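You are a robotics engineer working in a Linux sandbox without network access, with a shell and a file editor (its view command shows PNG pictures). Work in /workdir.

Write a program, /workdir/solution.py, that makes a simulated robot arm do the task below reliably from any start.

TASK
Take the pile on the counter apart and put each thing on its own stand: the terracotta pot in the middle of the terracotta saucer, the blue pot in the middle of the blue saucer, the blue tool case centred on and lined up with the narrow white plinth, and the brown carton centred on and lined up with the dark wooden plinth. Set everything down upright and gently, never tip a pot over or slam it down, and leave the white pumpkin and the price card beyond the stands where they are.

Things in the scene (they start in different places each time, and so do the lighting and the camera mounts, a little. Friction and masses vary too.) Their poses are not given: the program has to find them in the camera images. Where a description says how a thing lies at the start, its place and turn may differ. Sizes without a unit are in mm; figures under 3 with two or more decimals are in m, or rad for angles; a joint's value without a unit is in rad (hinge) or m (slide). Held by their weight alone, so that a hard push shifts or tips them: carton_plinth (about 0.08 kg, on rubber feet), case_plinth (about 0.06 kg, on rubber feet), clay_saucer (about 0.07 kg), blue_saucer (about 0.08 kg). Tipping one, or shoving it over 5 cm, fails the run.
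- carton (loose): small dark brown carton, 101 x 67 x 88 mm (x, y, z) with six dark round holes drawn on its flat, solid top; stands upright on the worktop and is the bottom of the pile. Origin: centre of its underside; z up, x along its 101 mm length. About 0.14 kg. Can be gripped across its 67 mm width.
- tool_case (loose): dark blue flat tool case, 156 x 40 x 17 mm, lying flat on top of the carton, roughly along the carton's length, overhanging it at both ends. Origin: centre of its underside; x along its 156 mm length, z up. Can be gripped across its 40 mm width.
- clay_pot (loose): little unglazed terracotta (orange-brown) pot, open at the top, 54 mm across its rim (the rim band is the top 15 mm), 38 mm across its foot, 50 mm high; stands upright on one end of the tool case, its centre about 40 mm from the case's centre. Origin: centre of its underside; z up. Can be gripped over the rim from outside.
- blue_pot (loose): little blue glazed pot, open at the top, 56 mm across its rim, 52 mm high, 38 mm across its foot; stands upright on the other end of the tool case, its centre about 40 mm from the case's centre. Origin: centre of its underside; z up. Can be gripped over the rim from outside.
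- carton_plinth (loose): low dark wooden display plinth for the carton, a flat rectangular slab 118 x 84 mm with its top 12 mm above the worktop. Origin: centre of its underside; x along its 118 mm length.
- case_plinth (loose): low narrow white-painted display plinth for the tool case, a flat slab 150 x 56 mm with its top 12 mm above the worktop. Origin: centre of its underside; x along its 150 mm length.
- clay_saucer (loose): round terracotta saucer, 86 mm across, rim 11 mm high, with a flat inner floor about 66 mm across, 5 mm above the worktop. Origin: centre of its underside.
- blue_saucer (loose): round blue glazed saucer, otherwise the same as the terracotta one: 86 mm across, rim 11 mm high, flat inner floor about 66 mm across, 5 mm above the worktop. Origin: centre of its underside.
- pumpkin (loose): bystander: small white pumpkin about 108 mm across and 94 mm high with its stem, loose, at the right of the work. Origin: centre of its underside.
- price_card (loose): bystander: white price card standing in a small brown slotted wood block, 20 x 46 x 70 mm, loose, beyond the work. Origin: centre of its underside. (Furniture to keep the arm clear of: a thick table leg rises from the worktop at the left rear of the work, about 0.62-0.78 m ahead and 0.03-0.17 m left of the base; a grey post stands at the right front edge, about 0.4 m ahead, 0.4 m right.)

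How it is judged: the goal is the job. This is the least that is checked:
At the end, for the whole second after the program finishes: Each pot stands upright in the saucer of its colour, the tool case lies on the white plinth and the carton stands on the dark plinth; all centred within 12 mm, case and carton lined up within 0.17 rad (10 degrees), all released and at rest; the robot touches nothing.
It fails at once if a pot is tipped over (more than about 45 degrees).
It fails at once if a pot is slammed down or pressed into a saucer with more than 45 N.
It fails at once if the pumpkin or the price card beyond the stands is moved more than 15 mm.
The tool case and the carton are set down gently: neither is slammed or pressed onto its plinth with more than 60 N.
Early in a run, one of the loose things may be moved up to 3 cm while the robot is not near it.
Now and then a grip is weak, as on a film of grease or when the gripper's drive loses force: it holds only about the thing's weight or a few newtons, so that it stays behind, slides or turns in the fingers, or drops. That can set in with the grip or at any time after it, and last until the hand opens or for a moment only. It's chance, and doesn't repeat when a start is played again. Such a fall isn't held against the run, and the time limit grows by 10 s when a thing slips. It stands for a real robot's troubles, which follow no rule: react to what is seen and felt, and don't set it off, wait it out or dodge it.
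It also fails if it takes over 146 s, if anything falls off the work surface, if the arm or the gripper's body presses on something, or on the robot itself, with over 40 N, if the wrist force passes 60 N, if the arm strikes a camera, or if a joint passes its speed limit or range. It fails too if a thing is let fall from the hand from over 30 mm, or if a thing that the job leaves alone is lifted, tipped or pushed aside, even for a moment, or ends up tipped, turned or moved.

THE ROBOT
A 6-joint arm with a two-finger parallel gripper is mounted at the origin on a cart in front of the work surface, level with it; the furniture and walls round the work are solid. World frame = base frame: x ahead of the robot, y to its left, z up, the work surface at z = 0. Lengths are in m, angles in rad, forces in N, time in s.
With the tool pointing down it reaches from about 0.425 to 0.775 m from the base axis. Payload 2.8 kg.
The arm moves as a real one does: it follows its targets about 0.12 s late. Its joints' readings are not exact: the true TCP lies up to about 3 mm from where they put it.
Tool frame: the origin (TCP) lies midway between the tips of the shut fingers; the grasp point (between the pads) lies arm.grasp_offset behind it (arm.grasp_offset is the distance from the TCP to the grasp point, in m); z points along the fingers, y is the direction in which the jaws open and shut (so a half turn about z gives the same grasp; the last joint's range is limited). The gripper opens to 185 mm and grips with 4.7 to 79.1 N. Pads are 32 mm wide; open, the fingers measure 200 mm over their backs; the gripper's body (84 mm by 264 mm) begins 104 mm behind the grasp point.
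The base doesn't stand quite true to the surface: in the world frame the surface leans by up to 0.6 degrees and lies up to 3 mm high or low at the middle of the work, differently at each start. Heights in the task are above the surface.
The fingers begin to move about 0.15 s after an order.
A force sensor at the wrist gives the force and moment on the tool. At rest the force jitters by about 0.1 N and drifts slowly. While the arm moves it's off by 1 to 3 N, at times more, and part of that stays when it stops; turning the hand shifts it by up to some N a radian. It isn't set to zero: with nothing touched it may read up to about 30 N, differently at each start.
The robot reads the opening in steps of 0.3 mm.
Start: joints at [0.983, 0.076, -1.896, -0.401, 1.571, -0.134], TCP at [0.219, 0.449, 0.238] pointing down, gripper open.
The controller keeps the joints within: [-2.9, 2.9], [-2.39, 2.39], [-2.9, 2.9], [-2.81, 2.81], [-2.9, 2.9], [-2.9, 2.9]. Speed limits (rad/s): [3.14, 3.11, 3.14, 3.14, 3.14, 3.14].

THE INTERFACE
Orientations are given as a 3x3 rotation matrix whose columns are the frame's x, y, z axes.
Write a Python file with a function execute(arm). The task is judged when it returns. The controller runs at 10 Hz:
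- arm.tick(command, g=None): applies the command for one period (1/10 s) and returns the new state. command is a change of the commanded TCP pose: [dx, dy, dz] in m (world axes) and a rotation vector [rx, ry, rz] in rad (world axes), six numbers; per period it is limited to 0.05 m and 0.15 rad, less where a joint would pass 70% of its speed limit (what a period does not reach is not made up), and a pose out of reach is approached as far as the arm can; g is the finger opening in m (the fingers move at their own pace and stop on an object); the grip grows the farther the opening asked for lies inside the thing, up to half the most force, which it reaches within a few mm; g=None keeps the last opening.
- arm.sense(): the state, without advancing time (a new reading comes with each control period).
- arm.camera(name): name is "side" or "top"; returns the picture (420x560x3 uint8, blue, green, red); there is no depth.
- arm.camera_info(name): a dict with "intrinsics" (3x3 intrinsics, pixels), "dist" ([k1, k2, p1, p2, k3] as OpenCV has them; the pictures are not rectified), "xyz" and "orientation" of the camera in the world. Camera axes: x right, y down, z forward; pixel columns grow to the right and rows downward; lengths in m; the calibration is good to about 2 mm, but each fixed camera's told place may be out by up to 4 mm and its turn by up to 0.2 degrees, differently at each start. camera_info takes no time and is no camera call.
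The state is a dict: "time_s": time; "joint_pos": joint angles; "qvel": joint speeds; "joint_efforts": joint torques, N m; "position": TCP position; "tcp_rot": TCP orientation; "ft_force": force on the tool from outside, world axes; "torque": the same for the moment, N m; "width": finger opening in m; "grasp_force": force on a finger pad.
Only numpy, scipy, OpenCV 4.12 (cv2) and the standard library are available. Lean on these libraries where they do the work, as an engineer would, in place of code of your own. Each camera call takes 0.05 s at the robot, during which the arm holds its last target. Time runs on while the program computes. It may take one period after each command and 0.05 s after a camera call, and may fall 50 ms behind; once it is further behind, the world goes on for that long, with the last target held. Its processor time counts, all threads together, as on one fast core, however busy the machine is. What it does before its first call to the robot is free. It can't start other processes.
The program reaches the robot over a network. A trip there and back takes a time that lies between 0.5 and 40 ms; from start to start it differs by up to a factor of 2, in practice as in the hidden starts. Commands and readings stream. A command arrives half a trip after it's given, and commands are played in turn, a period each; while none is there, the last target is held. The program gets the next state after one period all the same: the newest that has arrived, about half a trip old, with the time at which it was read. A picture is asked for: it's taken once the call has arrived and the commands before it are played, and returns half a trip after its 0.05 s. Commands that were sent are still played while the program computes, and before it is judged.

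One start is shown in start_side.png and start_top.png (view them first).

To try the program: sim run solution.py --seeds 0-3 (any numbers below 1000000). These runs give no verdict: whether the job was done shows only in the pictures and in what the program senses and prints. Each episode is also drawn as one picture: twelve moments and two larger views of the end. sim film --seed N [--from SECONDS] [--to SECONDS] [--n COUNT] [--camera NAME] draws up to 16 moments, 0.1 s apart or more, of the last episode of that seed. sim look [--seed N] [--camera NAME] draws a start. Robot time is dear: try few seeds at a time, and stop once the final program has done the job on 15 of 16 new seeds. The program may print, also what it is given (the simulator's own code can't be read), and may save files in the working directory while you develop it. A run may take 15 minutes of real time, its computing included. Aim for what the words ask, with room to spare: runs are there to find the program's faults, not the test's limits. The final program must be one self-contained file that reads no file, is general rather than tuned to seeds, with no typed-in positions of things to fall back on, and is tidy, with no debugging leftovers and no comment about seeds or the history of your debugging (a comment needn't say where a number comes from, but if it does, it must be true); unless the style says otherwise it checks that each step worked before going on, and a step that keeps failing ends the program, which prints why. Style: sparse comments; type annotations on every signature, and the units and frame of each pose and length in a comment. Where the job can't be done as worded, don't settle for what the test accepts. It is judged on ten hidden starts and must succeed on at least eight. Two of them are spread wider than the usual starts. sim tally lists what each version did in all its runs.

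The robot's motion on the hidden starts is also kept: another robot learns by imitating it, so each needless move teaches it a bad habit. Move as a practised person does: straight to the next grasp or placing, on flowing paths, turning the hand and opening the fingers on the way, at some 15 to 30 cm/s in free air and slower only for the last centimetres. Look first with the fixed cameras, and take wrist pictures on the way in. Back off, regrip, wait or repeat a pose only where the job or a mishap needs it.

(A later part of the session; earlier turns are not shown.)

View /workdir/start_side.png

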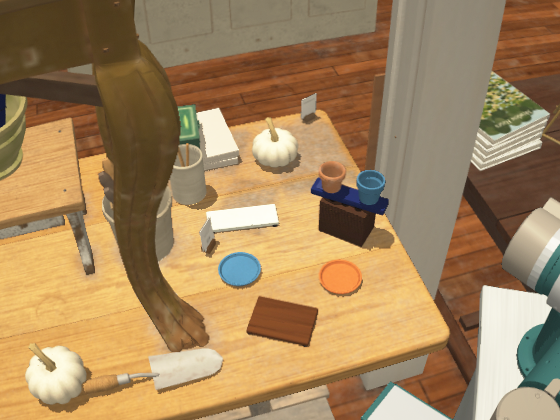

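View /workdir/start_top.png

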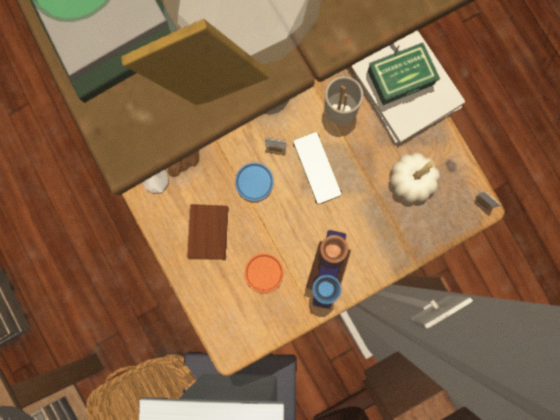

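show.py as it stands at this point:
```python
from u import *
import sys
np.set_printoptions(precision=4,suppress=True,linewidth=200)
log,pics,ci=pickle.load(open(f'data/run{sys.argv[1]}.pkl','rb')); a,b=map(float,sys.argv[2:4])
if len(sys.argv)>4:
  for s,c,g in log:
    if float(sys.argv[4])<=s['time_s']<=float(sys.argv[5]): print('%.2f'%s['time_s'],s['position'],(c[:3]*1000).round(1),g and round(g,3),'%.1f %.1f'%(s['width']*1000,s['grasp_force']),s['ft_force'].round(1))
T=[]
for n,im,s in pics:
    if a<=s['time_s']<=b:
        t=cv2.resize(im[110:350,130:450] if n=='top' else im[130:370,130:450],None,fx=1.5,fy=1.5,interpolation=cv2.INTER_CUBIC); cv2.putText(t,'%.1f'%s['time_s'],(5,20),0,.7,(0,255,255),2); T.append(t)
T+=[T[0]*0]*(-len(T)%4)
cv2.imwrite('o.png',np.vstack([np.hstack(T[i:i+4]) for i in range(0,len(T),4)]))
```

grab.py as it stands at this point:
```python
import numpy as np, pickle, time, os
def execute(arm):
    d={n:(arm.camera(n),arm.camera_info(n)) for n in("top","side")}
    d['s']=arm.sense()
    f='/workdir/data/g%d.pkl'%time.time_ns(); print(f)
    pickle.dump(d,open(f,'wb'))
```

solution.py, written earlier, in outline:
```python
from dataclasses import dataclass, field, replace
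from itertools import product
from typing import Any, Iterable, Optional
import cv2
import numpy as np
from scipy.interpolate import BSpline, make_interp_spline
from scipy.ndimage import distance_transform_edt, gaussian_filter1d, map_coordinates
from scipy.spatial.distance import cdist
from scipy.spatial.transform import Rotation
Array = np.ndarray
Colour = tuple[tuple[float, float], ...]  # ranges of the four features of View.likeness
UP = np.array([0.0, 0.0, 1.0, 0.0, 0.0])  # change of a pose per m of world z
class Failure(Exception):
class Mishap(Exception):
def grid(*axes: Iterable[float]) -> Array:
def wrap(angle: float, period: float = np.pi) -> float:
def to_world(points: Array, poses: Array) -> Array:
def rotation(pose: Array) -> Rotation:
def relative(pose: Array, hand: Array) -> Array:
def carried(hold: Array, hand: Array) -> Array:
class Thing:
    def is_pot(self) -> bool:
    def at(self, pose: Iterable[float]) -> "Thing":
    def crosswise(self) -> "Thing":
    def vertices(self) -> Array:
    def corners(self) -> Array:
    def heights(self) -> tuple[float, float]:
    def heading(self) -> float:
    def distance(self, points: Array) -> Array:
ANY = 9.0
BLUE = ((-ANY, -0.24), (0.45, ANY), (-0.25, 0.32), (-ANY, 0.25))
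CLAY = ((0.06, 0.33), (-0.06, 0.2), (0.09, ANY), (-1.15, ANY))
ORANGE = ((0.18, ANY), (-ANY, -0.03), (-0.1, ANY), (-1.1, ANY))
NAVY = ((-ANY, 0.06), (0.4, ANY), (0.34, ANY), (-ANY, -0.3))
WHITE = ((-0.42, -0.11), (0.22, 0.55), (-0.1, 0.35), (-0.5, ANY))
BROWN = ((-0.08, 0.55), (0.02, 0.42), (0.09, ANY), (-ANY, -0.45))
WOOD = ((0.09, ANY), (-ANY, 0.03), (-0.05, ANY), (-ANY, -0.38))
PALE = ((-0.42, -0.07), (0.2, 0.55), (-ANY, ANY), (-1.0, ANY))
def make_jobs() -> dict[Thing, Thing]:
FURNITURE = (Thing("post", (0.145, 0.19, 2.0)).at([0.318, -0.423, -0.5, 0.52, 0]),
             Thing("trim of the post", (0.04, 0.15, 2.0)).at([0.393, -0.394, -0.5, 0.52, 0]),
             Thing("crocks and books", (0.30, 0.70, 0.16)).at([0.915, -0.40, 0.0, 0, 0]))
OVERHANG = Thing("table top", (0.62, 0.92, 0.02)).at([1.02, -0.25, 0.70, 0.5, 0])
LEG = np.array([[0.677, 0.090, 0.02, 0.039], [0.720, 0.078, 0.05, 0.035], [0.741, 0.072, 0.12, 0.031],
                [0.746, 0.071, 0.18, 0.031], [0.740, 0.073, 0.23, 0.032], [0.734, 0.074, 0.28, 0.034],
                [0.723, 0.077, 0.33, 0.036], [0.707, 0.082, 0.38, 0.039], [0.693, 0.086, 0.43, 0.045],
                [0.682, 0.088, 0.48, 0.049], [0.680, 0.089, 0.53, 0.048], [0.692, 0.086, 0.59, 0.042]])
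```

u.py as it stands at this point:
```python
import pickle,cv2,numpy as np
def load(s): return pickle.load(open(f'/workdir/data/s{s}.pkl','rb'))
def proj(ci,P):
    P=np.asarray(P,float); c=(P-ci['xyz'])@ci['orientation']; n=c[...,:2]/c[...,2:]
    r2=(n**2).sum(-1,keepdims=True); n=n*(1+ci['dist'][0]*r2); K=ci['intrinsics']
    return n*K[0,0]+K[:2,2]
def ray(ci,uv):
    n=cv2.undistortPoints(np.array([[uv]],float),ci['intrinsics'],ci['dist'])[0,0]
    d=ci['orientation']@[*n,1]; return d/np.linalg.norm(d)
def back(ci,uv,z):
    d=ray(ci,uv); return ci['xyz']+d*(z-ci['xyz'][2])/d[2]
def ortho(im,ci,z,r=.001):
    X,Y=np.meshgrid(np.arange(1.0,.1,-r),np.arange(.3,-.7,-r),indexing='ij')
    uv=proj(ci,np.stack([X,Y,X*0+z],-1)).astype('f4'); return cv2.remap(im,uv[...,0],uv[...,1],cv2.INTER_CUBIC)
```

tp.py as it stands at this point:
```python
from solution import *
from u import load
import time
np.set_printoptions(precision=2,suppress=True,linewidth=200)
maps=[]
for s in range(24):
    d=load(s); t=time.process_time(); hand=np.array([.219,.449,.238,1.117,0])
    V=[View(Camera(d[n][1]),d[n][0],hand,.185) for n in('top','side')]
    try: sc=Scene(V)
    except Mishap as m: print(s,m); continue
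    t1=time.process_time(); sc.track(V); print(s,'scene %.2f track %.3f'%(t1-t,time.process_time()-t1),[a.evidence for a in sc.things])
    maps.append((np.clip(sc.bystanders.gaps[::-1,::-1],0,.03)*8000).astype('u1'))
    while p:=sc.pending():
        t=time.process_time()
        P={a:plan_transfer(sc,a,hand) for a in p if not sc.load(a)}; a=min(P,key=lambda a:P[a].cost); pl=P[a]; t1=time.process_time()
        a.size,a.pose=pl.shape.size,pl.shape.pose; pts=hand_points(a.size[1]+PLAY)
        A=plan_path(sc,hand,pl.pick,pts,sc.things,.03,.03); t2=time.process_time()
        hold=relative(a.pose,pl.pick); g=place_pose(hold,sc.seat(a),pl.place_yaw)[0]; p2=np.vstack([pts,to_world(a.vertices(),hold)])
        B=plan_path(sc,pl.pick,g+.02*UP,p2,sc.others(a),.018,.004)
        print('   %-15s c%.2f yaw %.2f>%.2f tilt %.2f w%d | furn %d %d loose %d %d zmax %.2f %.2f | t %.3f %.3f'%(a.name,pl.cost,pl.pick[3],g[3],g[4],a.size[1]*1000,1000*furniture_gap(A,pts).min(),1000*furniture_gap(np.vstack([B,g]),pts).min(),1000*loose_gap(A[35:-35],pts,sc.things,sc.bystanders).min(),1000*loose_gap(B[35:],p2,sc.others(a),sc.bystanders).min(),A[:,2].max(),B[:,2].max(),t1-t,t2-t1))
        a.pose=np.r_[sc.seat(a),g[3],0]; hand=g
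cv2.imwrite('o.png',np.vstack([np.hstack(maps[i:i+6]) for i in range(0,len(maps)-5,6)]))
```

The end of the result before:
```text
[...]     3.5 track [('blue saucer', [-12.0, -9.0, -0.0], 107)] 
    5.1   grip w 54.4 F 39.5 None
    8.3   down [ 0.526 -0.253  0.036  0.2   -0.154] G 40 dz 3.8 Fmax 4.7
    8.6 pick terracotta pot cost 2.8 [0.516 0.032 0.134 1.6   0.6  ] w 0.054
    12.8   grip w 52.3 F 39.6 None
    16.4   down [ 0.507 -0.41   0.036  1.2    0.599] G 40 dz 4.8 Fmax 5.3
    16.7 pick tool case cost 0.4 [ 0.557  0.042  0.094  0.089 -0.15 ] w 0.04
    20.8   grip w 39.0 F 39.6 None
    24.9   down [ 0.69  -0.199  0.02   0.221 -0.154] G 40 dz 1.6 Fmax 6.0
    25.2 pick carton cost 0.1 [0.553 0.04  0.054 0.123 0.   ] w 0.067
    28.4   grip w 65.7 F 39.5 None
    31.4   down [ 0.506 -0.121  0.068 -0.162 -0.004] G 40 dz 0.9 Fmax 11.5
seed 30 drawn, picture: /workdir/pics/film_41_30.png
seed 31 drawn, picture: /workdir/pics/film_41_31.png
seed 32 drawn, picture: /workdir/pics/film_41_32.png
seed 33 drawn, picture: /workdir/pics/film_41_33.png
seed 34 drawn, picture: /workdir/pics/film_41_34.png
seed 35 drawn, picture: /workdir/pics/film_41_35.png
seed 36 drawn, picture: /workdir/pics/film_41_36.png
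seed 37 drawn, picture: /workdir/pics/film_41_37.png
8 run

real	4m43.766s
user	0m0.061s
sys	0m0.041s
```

```bash
cd /workdir; sim film --seed 32 --from 22 --to 25.1 --n 12; sim film --seed 35 --from 18.5 --to 22.5 --n 16;  sim film --seed 32 --from 23.5 --to 25.1 --n 6 --camera top; python3 show.py 36 0 1 17.9 19.4; python3 show.py 30 18 33 22.6 28.1; ls -t pics | head -3; ls data | grep -v ^s
```

View /workdir/pics/film_41_32.png

View /workdir/pics/film_41_35.png

View /workdir/o.png

```text
picture: /workdir/pics/part_0_32.png
picture: /workdir/pics/part_1_35.png
picture: /workdir/pics/part_2_32.png
17.99 [ 0.4719 -0.0956  0.0925] [0. 0. 0.] None 39.3 39.5 [-7.8  1.8  4.3]
18.09 [ 0.4718 -0.0956  0.0923] [0.  0.  0.9] None 39.3 10.5 [-5.1  0.8 -1. ]
18.19 [ 0.4717 -0.0957  0.0923] [0.  0.  4.1] None 39.3 10.1 [-5.1  0.8 -1.2]
18.29 [ 0.4689 -0.0951  0.0918] [0. 0. 8.] None 39.3 10.1 [-5.2 -0.1 -3.6]
18.39 [ 0.4674 -0.0946  0.097 ] [ 0.6 -0.7  9.7] None 39.3 10.1 [-5.5  0.5 -3.2]
18.49 [ 0.4693 -0.0955  0.1071] [ 3.8 -3.9  6.2] None 35.9 0.0 [-5.4  0.6 -1.5]
18.59 [ 0.4729 -0.0986  0.1156] [ 9.6 -9.8  2.4] None 32.5 0.0 [-6.2  1.4 -1. ]
18.69 [ 0.4802 -0.1056  0.1216] [ 3.8 -3.9  0.9] None 32.1 0.0 [-5.4 -0.5 -0.9]
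18.79 [ 0.4867 -0.1119  0.1244] [0. 0. 0.] None 32.1 0.0 [-4.7 -1.1 -1.4]
18.89 [ 0.4884 -0.1139  0.124 ] [0. 0. 0.] None 32.1 0.0 [-5.1 -0.4 -1.8]
18.99 [ 0.4882 -0.1139  0.1234] [0.  0.  0.8] 0.064 32.1 0.0 [-5.4 -0.1 -1.9]
19.09 [ 0.4884 -0.114   0.1236] [0. 0. 0.] None 33.5 0.0 [-5.4 -0.2 -2.2]
19.19 [ 0.4887 -0.1141  0.1239] [0. 0. 0.] None 47.9 0.0 [-5.5 -0.2 -1.7]
22.69 [ 0.5911 -0.0485  0.0966] [0. 0. 0.] None 156.0 39.6 [-1.4 -5.6 12.4]
22.79 [ 0.5911 -0.0485  0.0966] [0.  0.  0.8] None 156.0 39.6 [-1.5 -5.7 12.6]
22.89 [ 0.5911 -0.0485  0.0966] [0.  0.  3.4] None 156.0 39.6 [-1.5 -5.8 13. ]
22.99 [ 0.5903 -0.0482  0.0967] [-0.   0.   6.8] None 156.0 39.5 [ 3.3 -5.4 10.2]
23.09 [ 0.5868 -0.0473  0.0992] [-0.  -0.  12.6] None 156.0 39.5 [ 0.3 -4.3  3.8]
23.19 [ 0.5876 -0.0475  0.1106] [-0.  -1.  14.2] None 156.0 39.5 [ 1.4 -4.8  4.8]
23.29 [ 0.5891 -0.048   0.1251] [-0.1 -4.3  8.5] None 156.0 39.5 [ 1.4 -4.9  6.2]
23.39 [ 0.5903 -0.0505  0.137 ] [-0.1 -7.9  3.6] None 156.0 39.5 [ 1.2 -4.9  5.8]
23.49 [ 0.5918 -0.0573  0.1446] [-0.1 -9.8  1. ] None 156.0 39.5 [ 1.7 -5.2  6.9]
23.59 [ 0.5918 -0.0664  0.1468] [ -0.1 -10.2  -0.4] None 156.0 39.5 [ 0.9 -4.5  5.5]
23.69 [ 0.5911 -0.0763  0.1463] [ -0.1 -10.2  -1.2] None 156.0 39.5 [ 2.1 -5.2  5.3]
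23.79 [ 0.591  -0.0863  0.1456] [ -0.1 -10.2  -1.7] None 156.0 39.5 [ 1.1 -5.6  5.6]
23.89 [ 0.5915 -0.0959  0.146 ] [ -0.1 -10.2  -2.1] None 156.0 39.5 [ 2.  -3.5  5.4]
23.99 [ 0.5918 -0.1063  0.1455] [ -0.1 -10.2  -2.3] None 156.0 39.5 [ 1.  -4.8  6. ]
24.09 [ 0.5916 -0.1165  0.1433] [ -0.1 -10.2  -2.4] None 156.0 39.5 [ 1.  -5.   5.4]
24.19 [ 0.5914 -0.1267  0.1407] [ -0.1 -10.2  -2.4] None 156.0 39.5 [ 1.2 -4.8  5.8]
24.29 [ 0.5913 -0.1369  0.1382] [ -0.1 -10.2  -2.4] None 156.0 39.5 [ 0.7 -4.5  5.5]
24.39 [ 0.5912 -0.1471  0.1357] [ -0.1 -10.2  -2.4] None 156.0 39.5 [ 1.7 -4.2  5.3]
24.49 [ 0.5911 -0.1573  0.1332] [ -0.1 -10.2  -2.4] None 156.0 39.5 [ 2.1 -4.4  5.6]
24.59 [ 0.591  -0.1675  0.1307] [ -0.1 -10.2  -2.4] None 156.0 39.5 [ 1.6 -4.2  5. ]
24.69 [ 0.5908 -0.1777  0.1282] [ -0.1 -10.2  -2.4] None 156.0 39.5 [ 1.5 -4.4  5.4]
24.79 [ 0.5907 -0.1879  0.1257] [ -0.1 -10.2  -2.4] None 156.0 39.5 [ 1.8 -4.6  6. ]
24.89 [ 0.5905 -0.198   0.1231] [ -0.1 -10.2  -2.4] None 156.0 39.5 [ 2.1 -4.7  6.3]
24.99 [ 0.589  -0.2074  0.1192] [ -0.1 -10.2  -2.4] None 156.0 39.5 [ 2.3 -5.3  5.6]
25.09 [ 0.5874 -0.2167  0.115 ] [ -0.1 -10.2  -2.4] None 156.0 39.5 [ 1.  -4.6  4.8]
25.19 [ 0.5873 -0.2269  0.1126] [ -0.1 -10.2  -2.4] None 156.0 39.5 [ 1.8 -5.4  5.5]
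25.29 [ 0.5873 -0.2371  0.1102] [ -0.1 -10.2  -2.4] None 156.0 39.5 [ 2.  -5.   5.5]
25.39 [ 0.5877 -0.2476  0.1086] [ -0.1 -10.2  -2.5] None 156.0 39.5 [ 1.4 -3.3  5.2]
25.49 [ 0.5883 -0.2581  0.1072] [ -0.1 -10.2  -2.7] None 156.0 39.5 [ 1.5 -4.6  5.7]
25.59 [ 0.5882 -0.2683  0.1046] [ -0.1 -10.2  -3. ] None 156.0 39.5 [ 2.3 -4.8  5.3]
25.69 [ 0.5881 -0.2784  0.1017] [ -0.1 -10.2  -3.4] None 156.0 39.5 [ 1.9 -5.5  5.9]
25.79 [ 0.5881 -0.2886  0.0985] [ -0.1 -10.1  -4. ] None 156.0 39.5 [ 1.4 -5.7  5.9]
25.89 [ 0.5881 -0.2987  0.0947] [ -0.1 -10.   -5. ] None 156.0 39.5 [ 1.2 -5.3  5.6]
25.99 [ 0.5881 -0.3087  0.0902] [-0.1 -9.1 -6.5] None 156.0 39.5 [ 1.  -5.9  5.8]
26.09 [ 0.5883 -0.318   0.0845] [-0.1 -6.2 -8.8] None 156.0 39.5 [ 1.8 -6.1  6. ]
26.19 [ 0.5887 -0.3253  0.0771] [ -0.   -2.3 -12.1] None 156.0 39.5 [ 1.8 -5.   6.4]
26.29 [ 0.5878 -0.3286  0.0652] [ -0.   -0.3 -11. ] None 156.0 39.5 [ 2.  -6.4  5.5]
26.39 [ 0.5869 -0.3302  0.0527] [ 0.   0.  -5.8] None 156.0 39.5 [ 1.9 -5.9  5.2]
26.49 [ 0.586  -0.3312  0.0438] [ 0.   0.  -1.2] None 156.0 39.5 [ 1.9 -4.8  4.8]
26.73 [ 0.5866 -0.3334  0.0418] [ 0.  -0.  -0.1] None 156.0 39.5 [ 2.3 -5.4  5.6]
26.83 [ 0.587  -0.3342  0.0427] [ 0.  -0.1 -0.3] None 156.0 39.5 [ 1.9 -5.1  5.8]
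26.93 [ 0.5879 -0.3374  0.0445] [ 0.1 -0.4 -0.9] None 156.0 39.5 [ 2.3 -5.7  6.2]
27.03 [ 0.5881 -0.3394  0.0447] [ 0.1 -0.6 -1.4] None 156.0 39.5 [ 1.7 -5.6  5.7]
27.13 [ 0.588  -0.34    0.0433] [ 0.1 -0.7 -1.7] None 156.0 39.5 [ 1.7 -5.4  5.5]
27.23 [ 0.5879 -0.3402  0.0411] [ 0.1 -0.6 -1.4] None 156.0 39.5 [ 1.8 -4.7  5.7]
27.33 [ 0.5876 -0.3398  0.0382] [ 0.1 -0.4 -0.9] None 156.0 39.5 [ 2.3 -4.6  5.2]
27.43 [ 0.5874 -0.3394  0.036 ] [ 0.  -0.1 -0.3] None 156.0 39.5 [ 1.9 -4.5  5.4]
27.53 [ 0.5873 -0.3393  0.0352] [ 0.  -0.  -0.1] None 156.0 39.5 [ 2.2 -5.2  5.6]
27.63 [ 0.5873 -0.3389  0.0352] [ 0.   0.  -3.5] None 156.0 39.5 [ 2.  -5.2  6. ]
27.73 [ 0.5874 -0.3383  0.0335] [ 0.   0.  -3.1] None 156.0 39.5 [ 1.9 -5.3  5.5]
27.83 [ 0.5867 -0.3374  0.0293] [ 0.   0.  -2.3] None 156.0 39.5 [ 1.9 -4.9  5.3]
27.93 [ 0.586  -0.3366  0.0255] [ 0.   0.  -1.8] None 156.0 39.5 [ 1.7 -5.3  5.6]
28.03 [ 0.5862 -0.3369  0.0251] [ 0.   0.  -1.3] None 156.0 39.6 [ 0.2 -4.1 16.2]
part_2_32.png
part_1_35.png
part_0_32.png
probe.pkl
run0.pkl
run12.pkl
run22.pkl
run23.pkl
run3.pkl
run30.pkl
run31.pkl
run33.pkl
run34.pkl
run36.pkl
run37.pkl
run4.pkl
```

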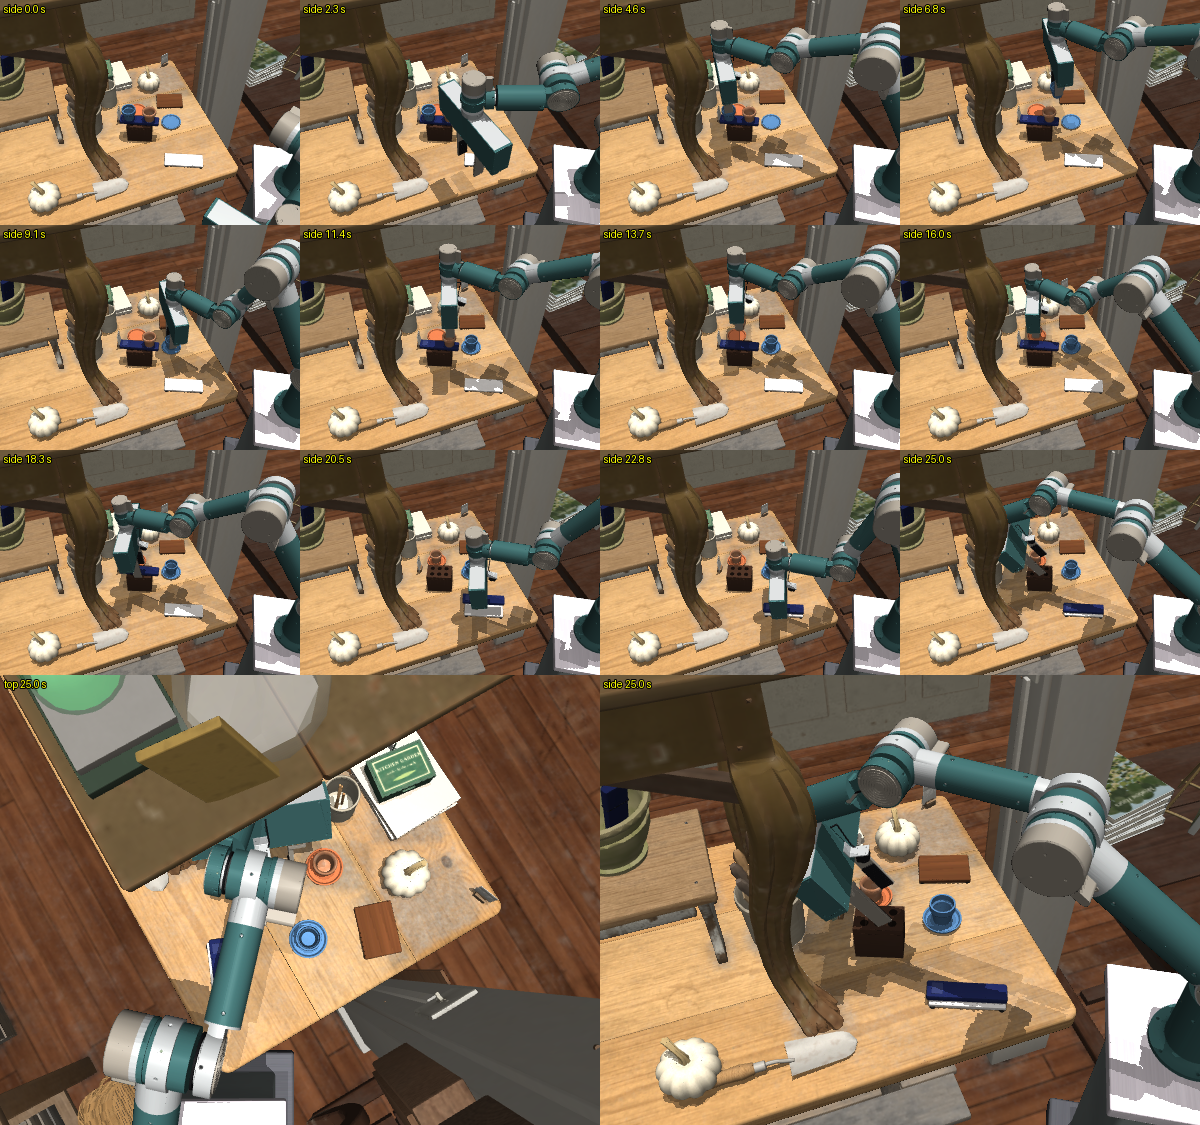

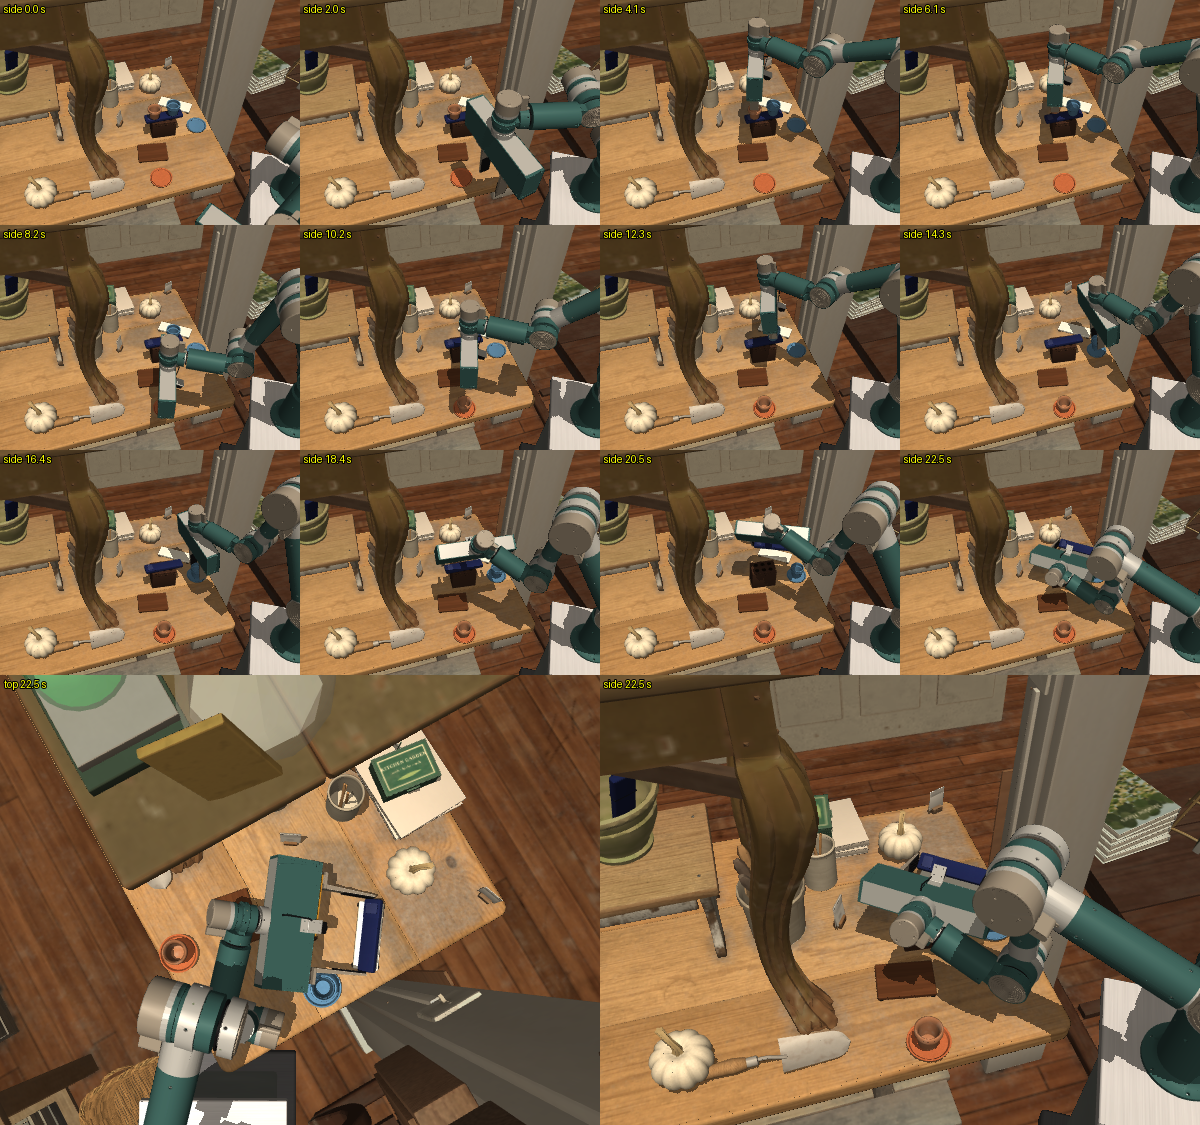

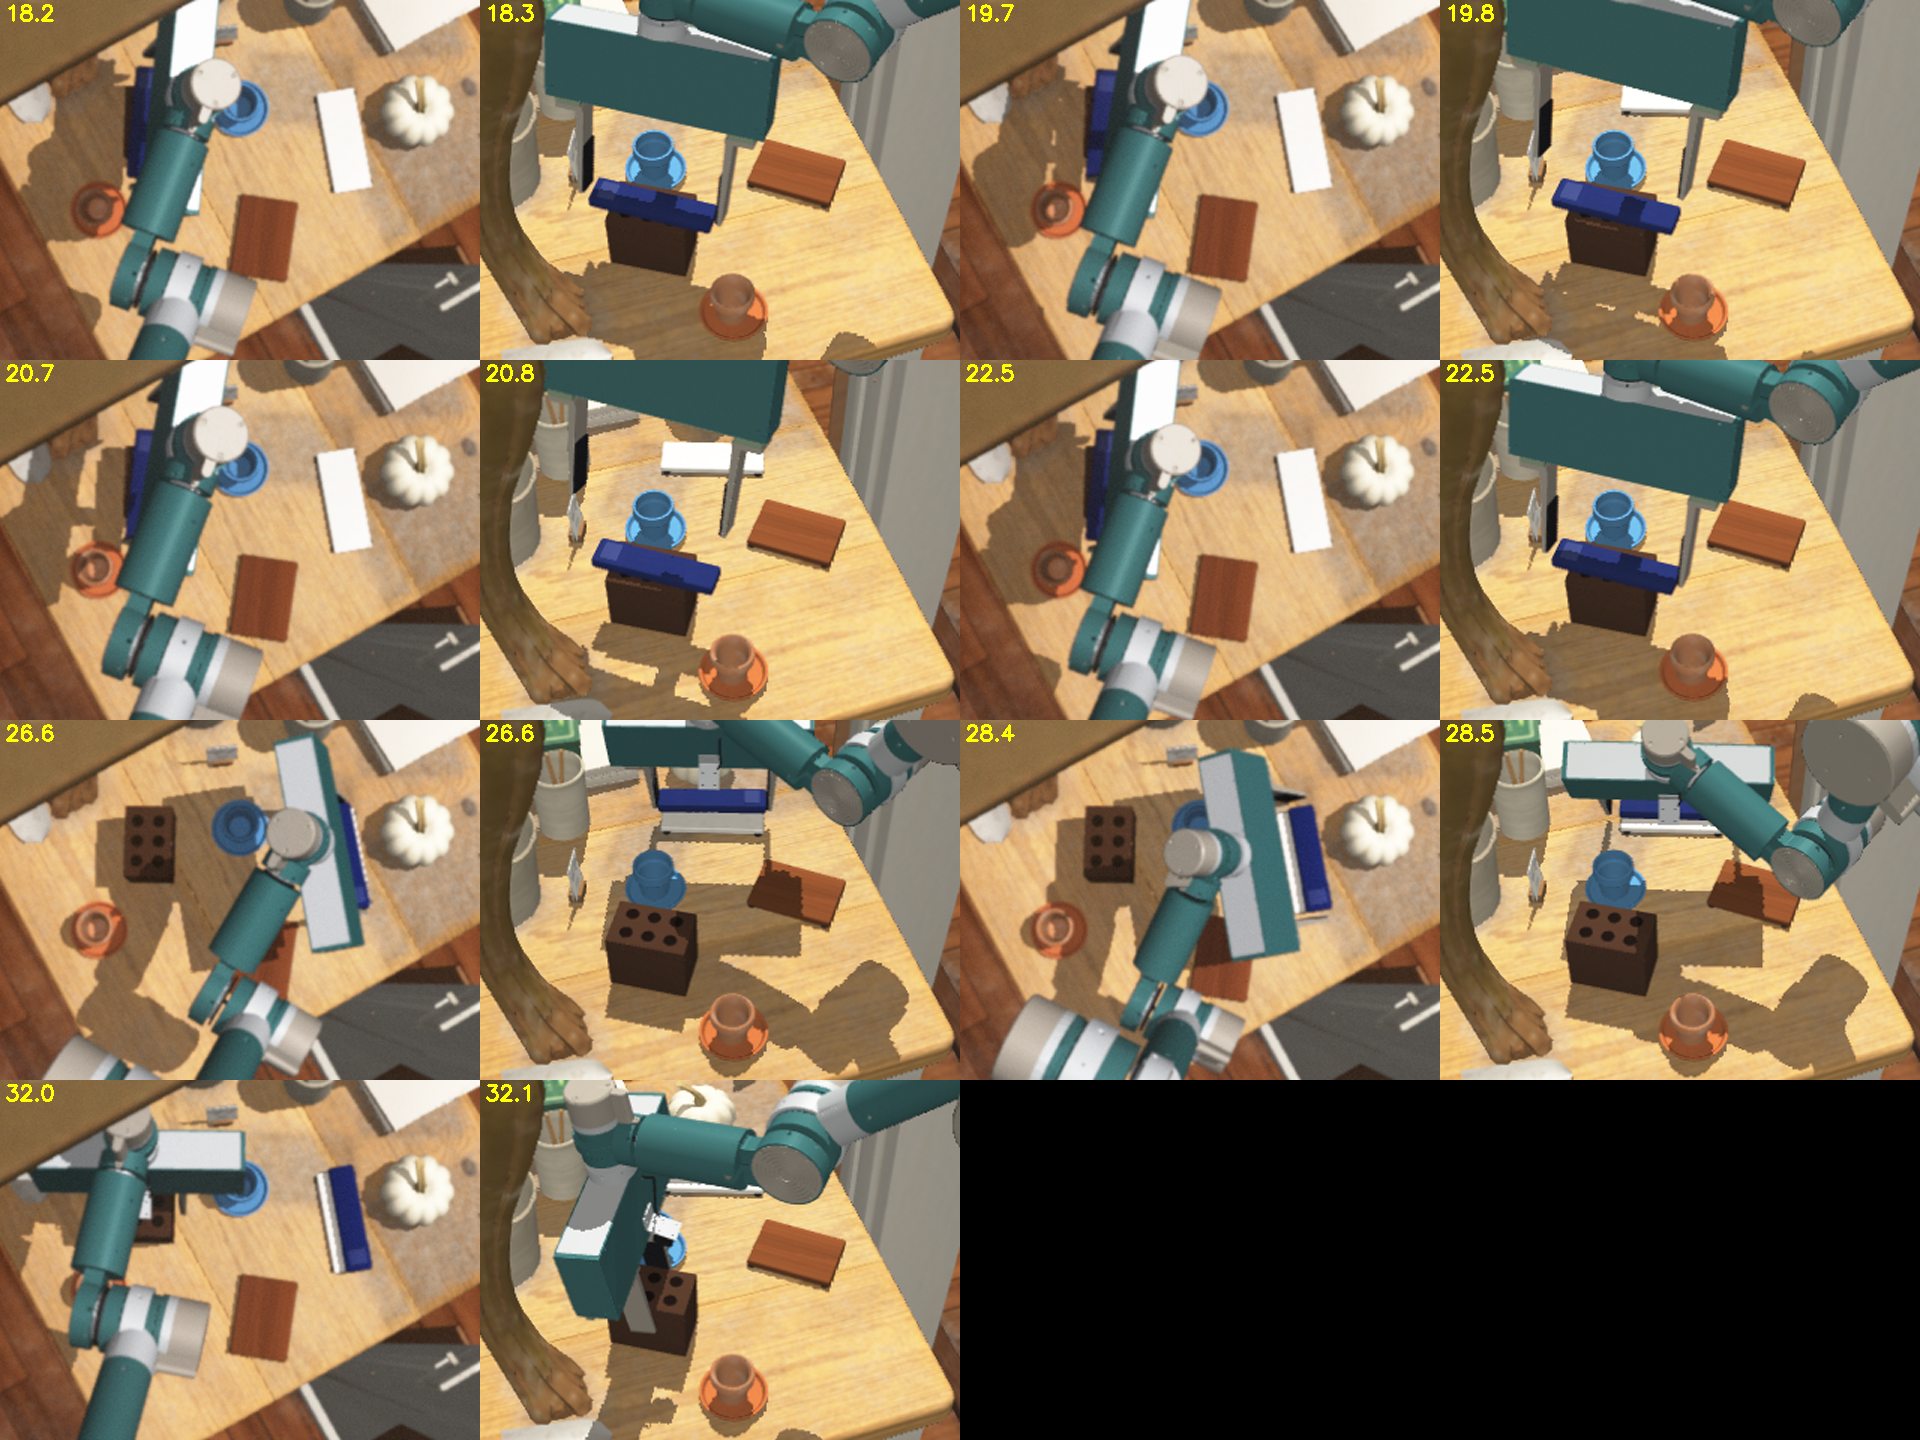

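```bash
cd /workdir; sim run grab.py --seeds 24-63 > g.log; python3 - <<'E'
import re,os
for s,f in re.findall(r'seed (\d+):.*?(/workdir/data/g\d+.pkl)',open('g.log').read(),re.S): os.rename(f,f'data/s{s}.pkl')
E
cat > tp.py <<'E'
from solution import *
import solution as S
from u import load
import time,sys
np.set_printoptions(precision=3,suppress=True,linewidth=200)
def parts(H,pts):
    c,r,sp=arm_spheres(H); P=to_world(pts,H)
    lg=lambda c:(cdist(c.reshape(-1,3),LEG[:,:3])-LEG[:,3]).min(1).reshape(c.shape[:2])
    fu=lambda c:np.min([p.distance(c) for p in FURNITURE],0)
    return 'legA %3d legB %3d postA %3d postB %3d reach %3d'%tuple(1000*np.array([(lg(c)-r).min(),lg(P).min(),(fu(c)-r).min(),fu(P).min(),sp.min()]))
for s in eval(sys.argv[1]):
    d=load(s); hand=np.array([.219,.449,.238,1.117,0])
    V=[View(Camera(d[n][1]),d[n][0],hand,.185) for n in('top','side')]
    try: sc=Scene(V)
    except Mishap as m: print(s,'FAIL',m); continue
    for a in sc.things:
        f=fit(a,V,sc.others(a))
        if f.matched<.65*f.visible: print(s,'weak',a.name,f.matched,f.visible)
    while p:=sc.pending():
        P={a:plan_transfer(sc,a,hand) for a in p if not sc.load(a)}; a=min(P,key=lambda a:P[a].cost); pl=P[a]
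        a.size,a.pose=pl.shape.size,pl.shape.pose; pts=hand_points(a.size[1]+PLAY)
        A=plan_path(sc,hand,pl.pick,pts,sc.things,.03,.03)
        hold=relative(a.pose,pl.pick); g=place_pose(hold,sc.seat(a),pl.place_yaw)[0]; p2=np.vstack([pts,to_world(a.vertices(),hold)])
        B=plan_path(sc,pl.pick,g+.02*UP,p2,sc.others(a),.016,.002); H=np.vstack([A,B,g])
        if furniture_gap(H,pts).min()<float(sys.argv[2]) or pl.cost>1.5:
            print('%2d %-14s c%.1f'%(s,a.name,pl.cost),pl.pick[[0,1,3]].round(2),g[[0,1,3]].round(2),'tilt %.2f w%d'%(g[4],a.size[1]*1000),parts(H,pts),'ends %d path %d'%(1000*furniture_gap(np.array([hand,pl.pick,g]),pts).min(),1000*furniture_gap(H,pts).min()))
        if s==32 and a.name=='carton' and len(sys.argv)>3:
            for h in pace(A,last=.08)[-14:]: print(h,parts(h[None],pts),*to_world(grid([.027],[.132],[.1155,.229]),h),to_world(grid([0],[0],[.28]),h))
        a.pose=np.r_[sc.seat(a),g[3],0]; hand=g
E
python3 tp.py "[0,12,22,23,30,32,33,34,35,36,37]" .018 v
```

View /workdir/pics/part_0_32.png

```text
 0 tool case      c5.4 [ 0.64 -0.02  1.23] [ 0.47 -0.01  1.37] tilt -0.45 w156 legA 153 legB  82 postA  27 postB  29 reach  54 ends 27 path 27
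 0 carton         c3.1 [ 0.64 -0.02 -0.31] [ 0.49 -0.26  0.24] tilt -0.15 w67 legA  45 legB -19 postA  49 postB  22 reach  52 ends 20 path -19
12 tool case      c3.4 [0.51 0.09 0.26] [ 0.53 -0.33  0.12] tilt -0.15 w40 legA 124 legB 121 postA   2 postB  23 reach  61 ends 2 path 2
12 carton         c3.7 [0.52 0.09 0.2 ] [ 0.69 -0.06 -0.13] tilt -0.45 w67 legA  89 legB  -6 postA   2 postB  27 reach  12 ends 2 path -6
23 tool case      c4.4 [ 0.44 -0.23 -0.35] [ 0.64 -0.32  0.01] tilt 0.30 w40 legA 154 legB  96 postA  17 postB   0 reach  32 ends 0 path 0
23 carton         c2.3 [ 0.44 -0.23 -0.26] [ 0.44 -0.06 -0.07] tilt 0.45 w67 legA 117 legB  93 postA   9 postB  15 reach  33 ends 9 path 9
30 tool case      c3.6 [ 0.6  -0.05  1.5 ] [ 0.59 -0.34 -1.38] tilt -0.30 w156 legA 158 legB  91 postA  21 postB  45 reach 144 ends 21 path 21
30 carton         c2.6 [ 0.6  -0.05  0.  ] [ 0.44 -0.22 -0.14] tilt 0.15 w67 legA  65 legB  15 postA  21 postB   8 reach 133 ends 8 path 8
32 carton         c3.9 [ 0.61 -0.11  0.15] [ 0.52 -0.33  0.2 ] tilt 0.60 w67 legA  76 legB   2 postA  27 postB  14 reach   9 ends 3 path 2
[ 0.469 -0.174  0.102  0.14   0.394] legA 183 legB 146 postA  81 postB 111 reach 203 [ 0.519 -0.033  0.198] [ 0.562 -0.027  0.303] [[ 0.575 -0.159  0.36 ]]
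[ 0.489 -0.174  0.107  0.142  0.432] legA 171 legB 124 postA  86 postB 133 reach 171 [ 0.542 -0.033  0.201] [ 0.589 -0.026  0.304] [[ 0.605 -0.157  0.361]]
[ 0.511 -0.167  0.112  0.144  0.467] legA 155 legB  98 postA  99 postB 149 reach 139 [ 0.567 -0.026  0.203] [ 0.618 -0.018  0.305] [[ 0.636 -0.149  0.362]]
[ 0.533 -0.156  0.117  0.146  0.499] legA 140 legB  72 postA 117 postB 127 reach 109 [ 0.592 -0.014  0.205] [ 0.646 -0.007  0.305] [[ 0.666 -0.137  0.362]]
[ 0.556 -0.144  0.12   0.147  0.529] legA 121 legB  48 postA 135 postB 103 reach  79 [ 0.617 -0.002  0.206] [0.674 0.007 0.304] [[ 0.695 -0.124  0.362]]
[ 0.577 -0.132  0.121  0.149  0.558] legA 102 legB  24 postA 140 postB  81 reach  50 [0.641 0.011 0.205] [0.7   0.02  0.301] [[ 0.724 -0.11   0.359]]
[ 0.595 -0.123  0.12   0.15   0.581] legA  87 legB   8 postA 129 postB  62 reach  28 [0.66  0.021 0.201] [0.721 0.03  0.296] [[ 0.747 -0.1    0.354]]
[ 0.605 -0.117  0.114  0.151  0.595] legA  79 legB   4 postA 119 postB  49 reach  16 [0.671 0.027 0.195] [0.734 0.036 0.289] [[ 0.76  -0.093  0.346]]
[ 0.608 -0.115  0.103  0.151  0.599] legA  78 legB   5 postA 107 postB  40 reach  15 [0.675 0.029 0.183] [0.738 0.038 0.277] [[ 0.764 -0.091  0.334]]
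[ 0.609 -0.115  0.087  0.151  0.6  ] legA  81 legB   8 postA  90 postB  37 reach  19 [0.675 0.029 0.167] [0.739 0.038 0.26 ] [[ 0.765 -0.091  0.318]]
[ 0.609 -0.115  0.071  0.151  0.6  ] legA  81 legB   3 postA  75 postB  28 reach  23 [0.675 0.029 0.151] [0.739 0.038 0.245] [[ 0.765 -0.091  0.302]]
[ 0.609 -0.115  0.061  0.151  0.6  ] legA  82 legB   2 postA  66 postB  19 reach  25 [0.675 0.029 0.142] [0.739 0.038 0.235] [[ 0.765 -0.091  0.293]]
[ 0.609 -0.115  0.057  0.151  0.6  ] legA  82 legB   3 postA  61 postB  15 reach  26 [0.675 0.029 0.137] [0.739 0.038 0.231] [[ 0.765 -0.091  0.288]]
[ 0.609 -0.115  0.056  0.151  0.6  ] legA  82 legB   3 postA  61 postB  14 reach  26 [0.675 0.029 0.137] [0.739 0.038 0.23 ] [[ 0.765 -0.091  0.288]]
33 carton         c1.7 [ 0.53  0.02 -0.24] [ 0.53 -0.32  0.13] tilt -0.15 w67 legA 115 legB  50 postA  10 postB  21 reach  75 ends 10 path 10
35 tool case      c4.1 [ 0.52 -0.17  2.08] [ 0.5  -0.33  1.47] tilt 0.60 w156 legA 165 legB 115 postA  76 postB  19 reach  49 ends 19 path 19
37 terracotta pot c2.8 [0.52 0.03 1.6 ] [ 0.51 -0.41  1.2 ] tilt 0.60 w54 legA  79 legB  15 postA  12 postB  10 reach  89 ends 10 path 10
37 tool case      c0.4 [0.56 0.04 0.09] [ 0.69 -0.2   0.22] tilt -0.15 w40 legA  90 legB  93 postA  12 postB  10 reach  96 ends 10 path 10
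```

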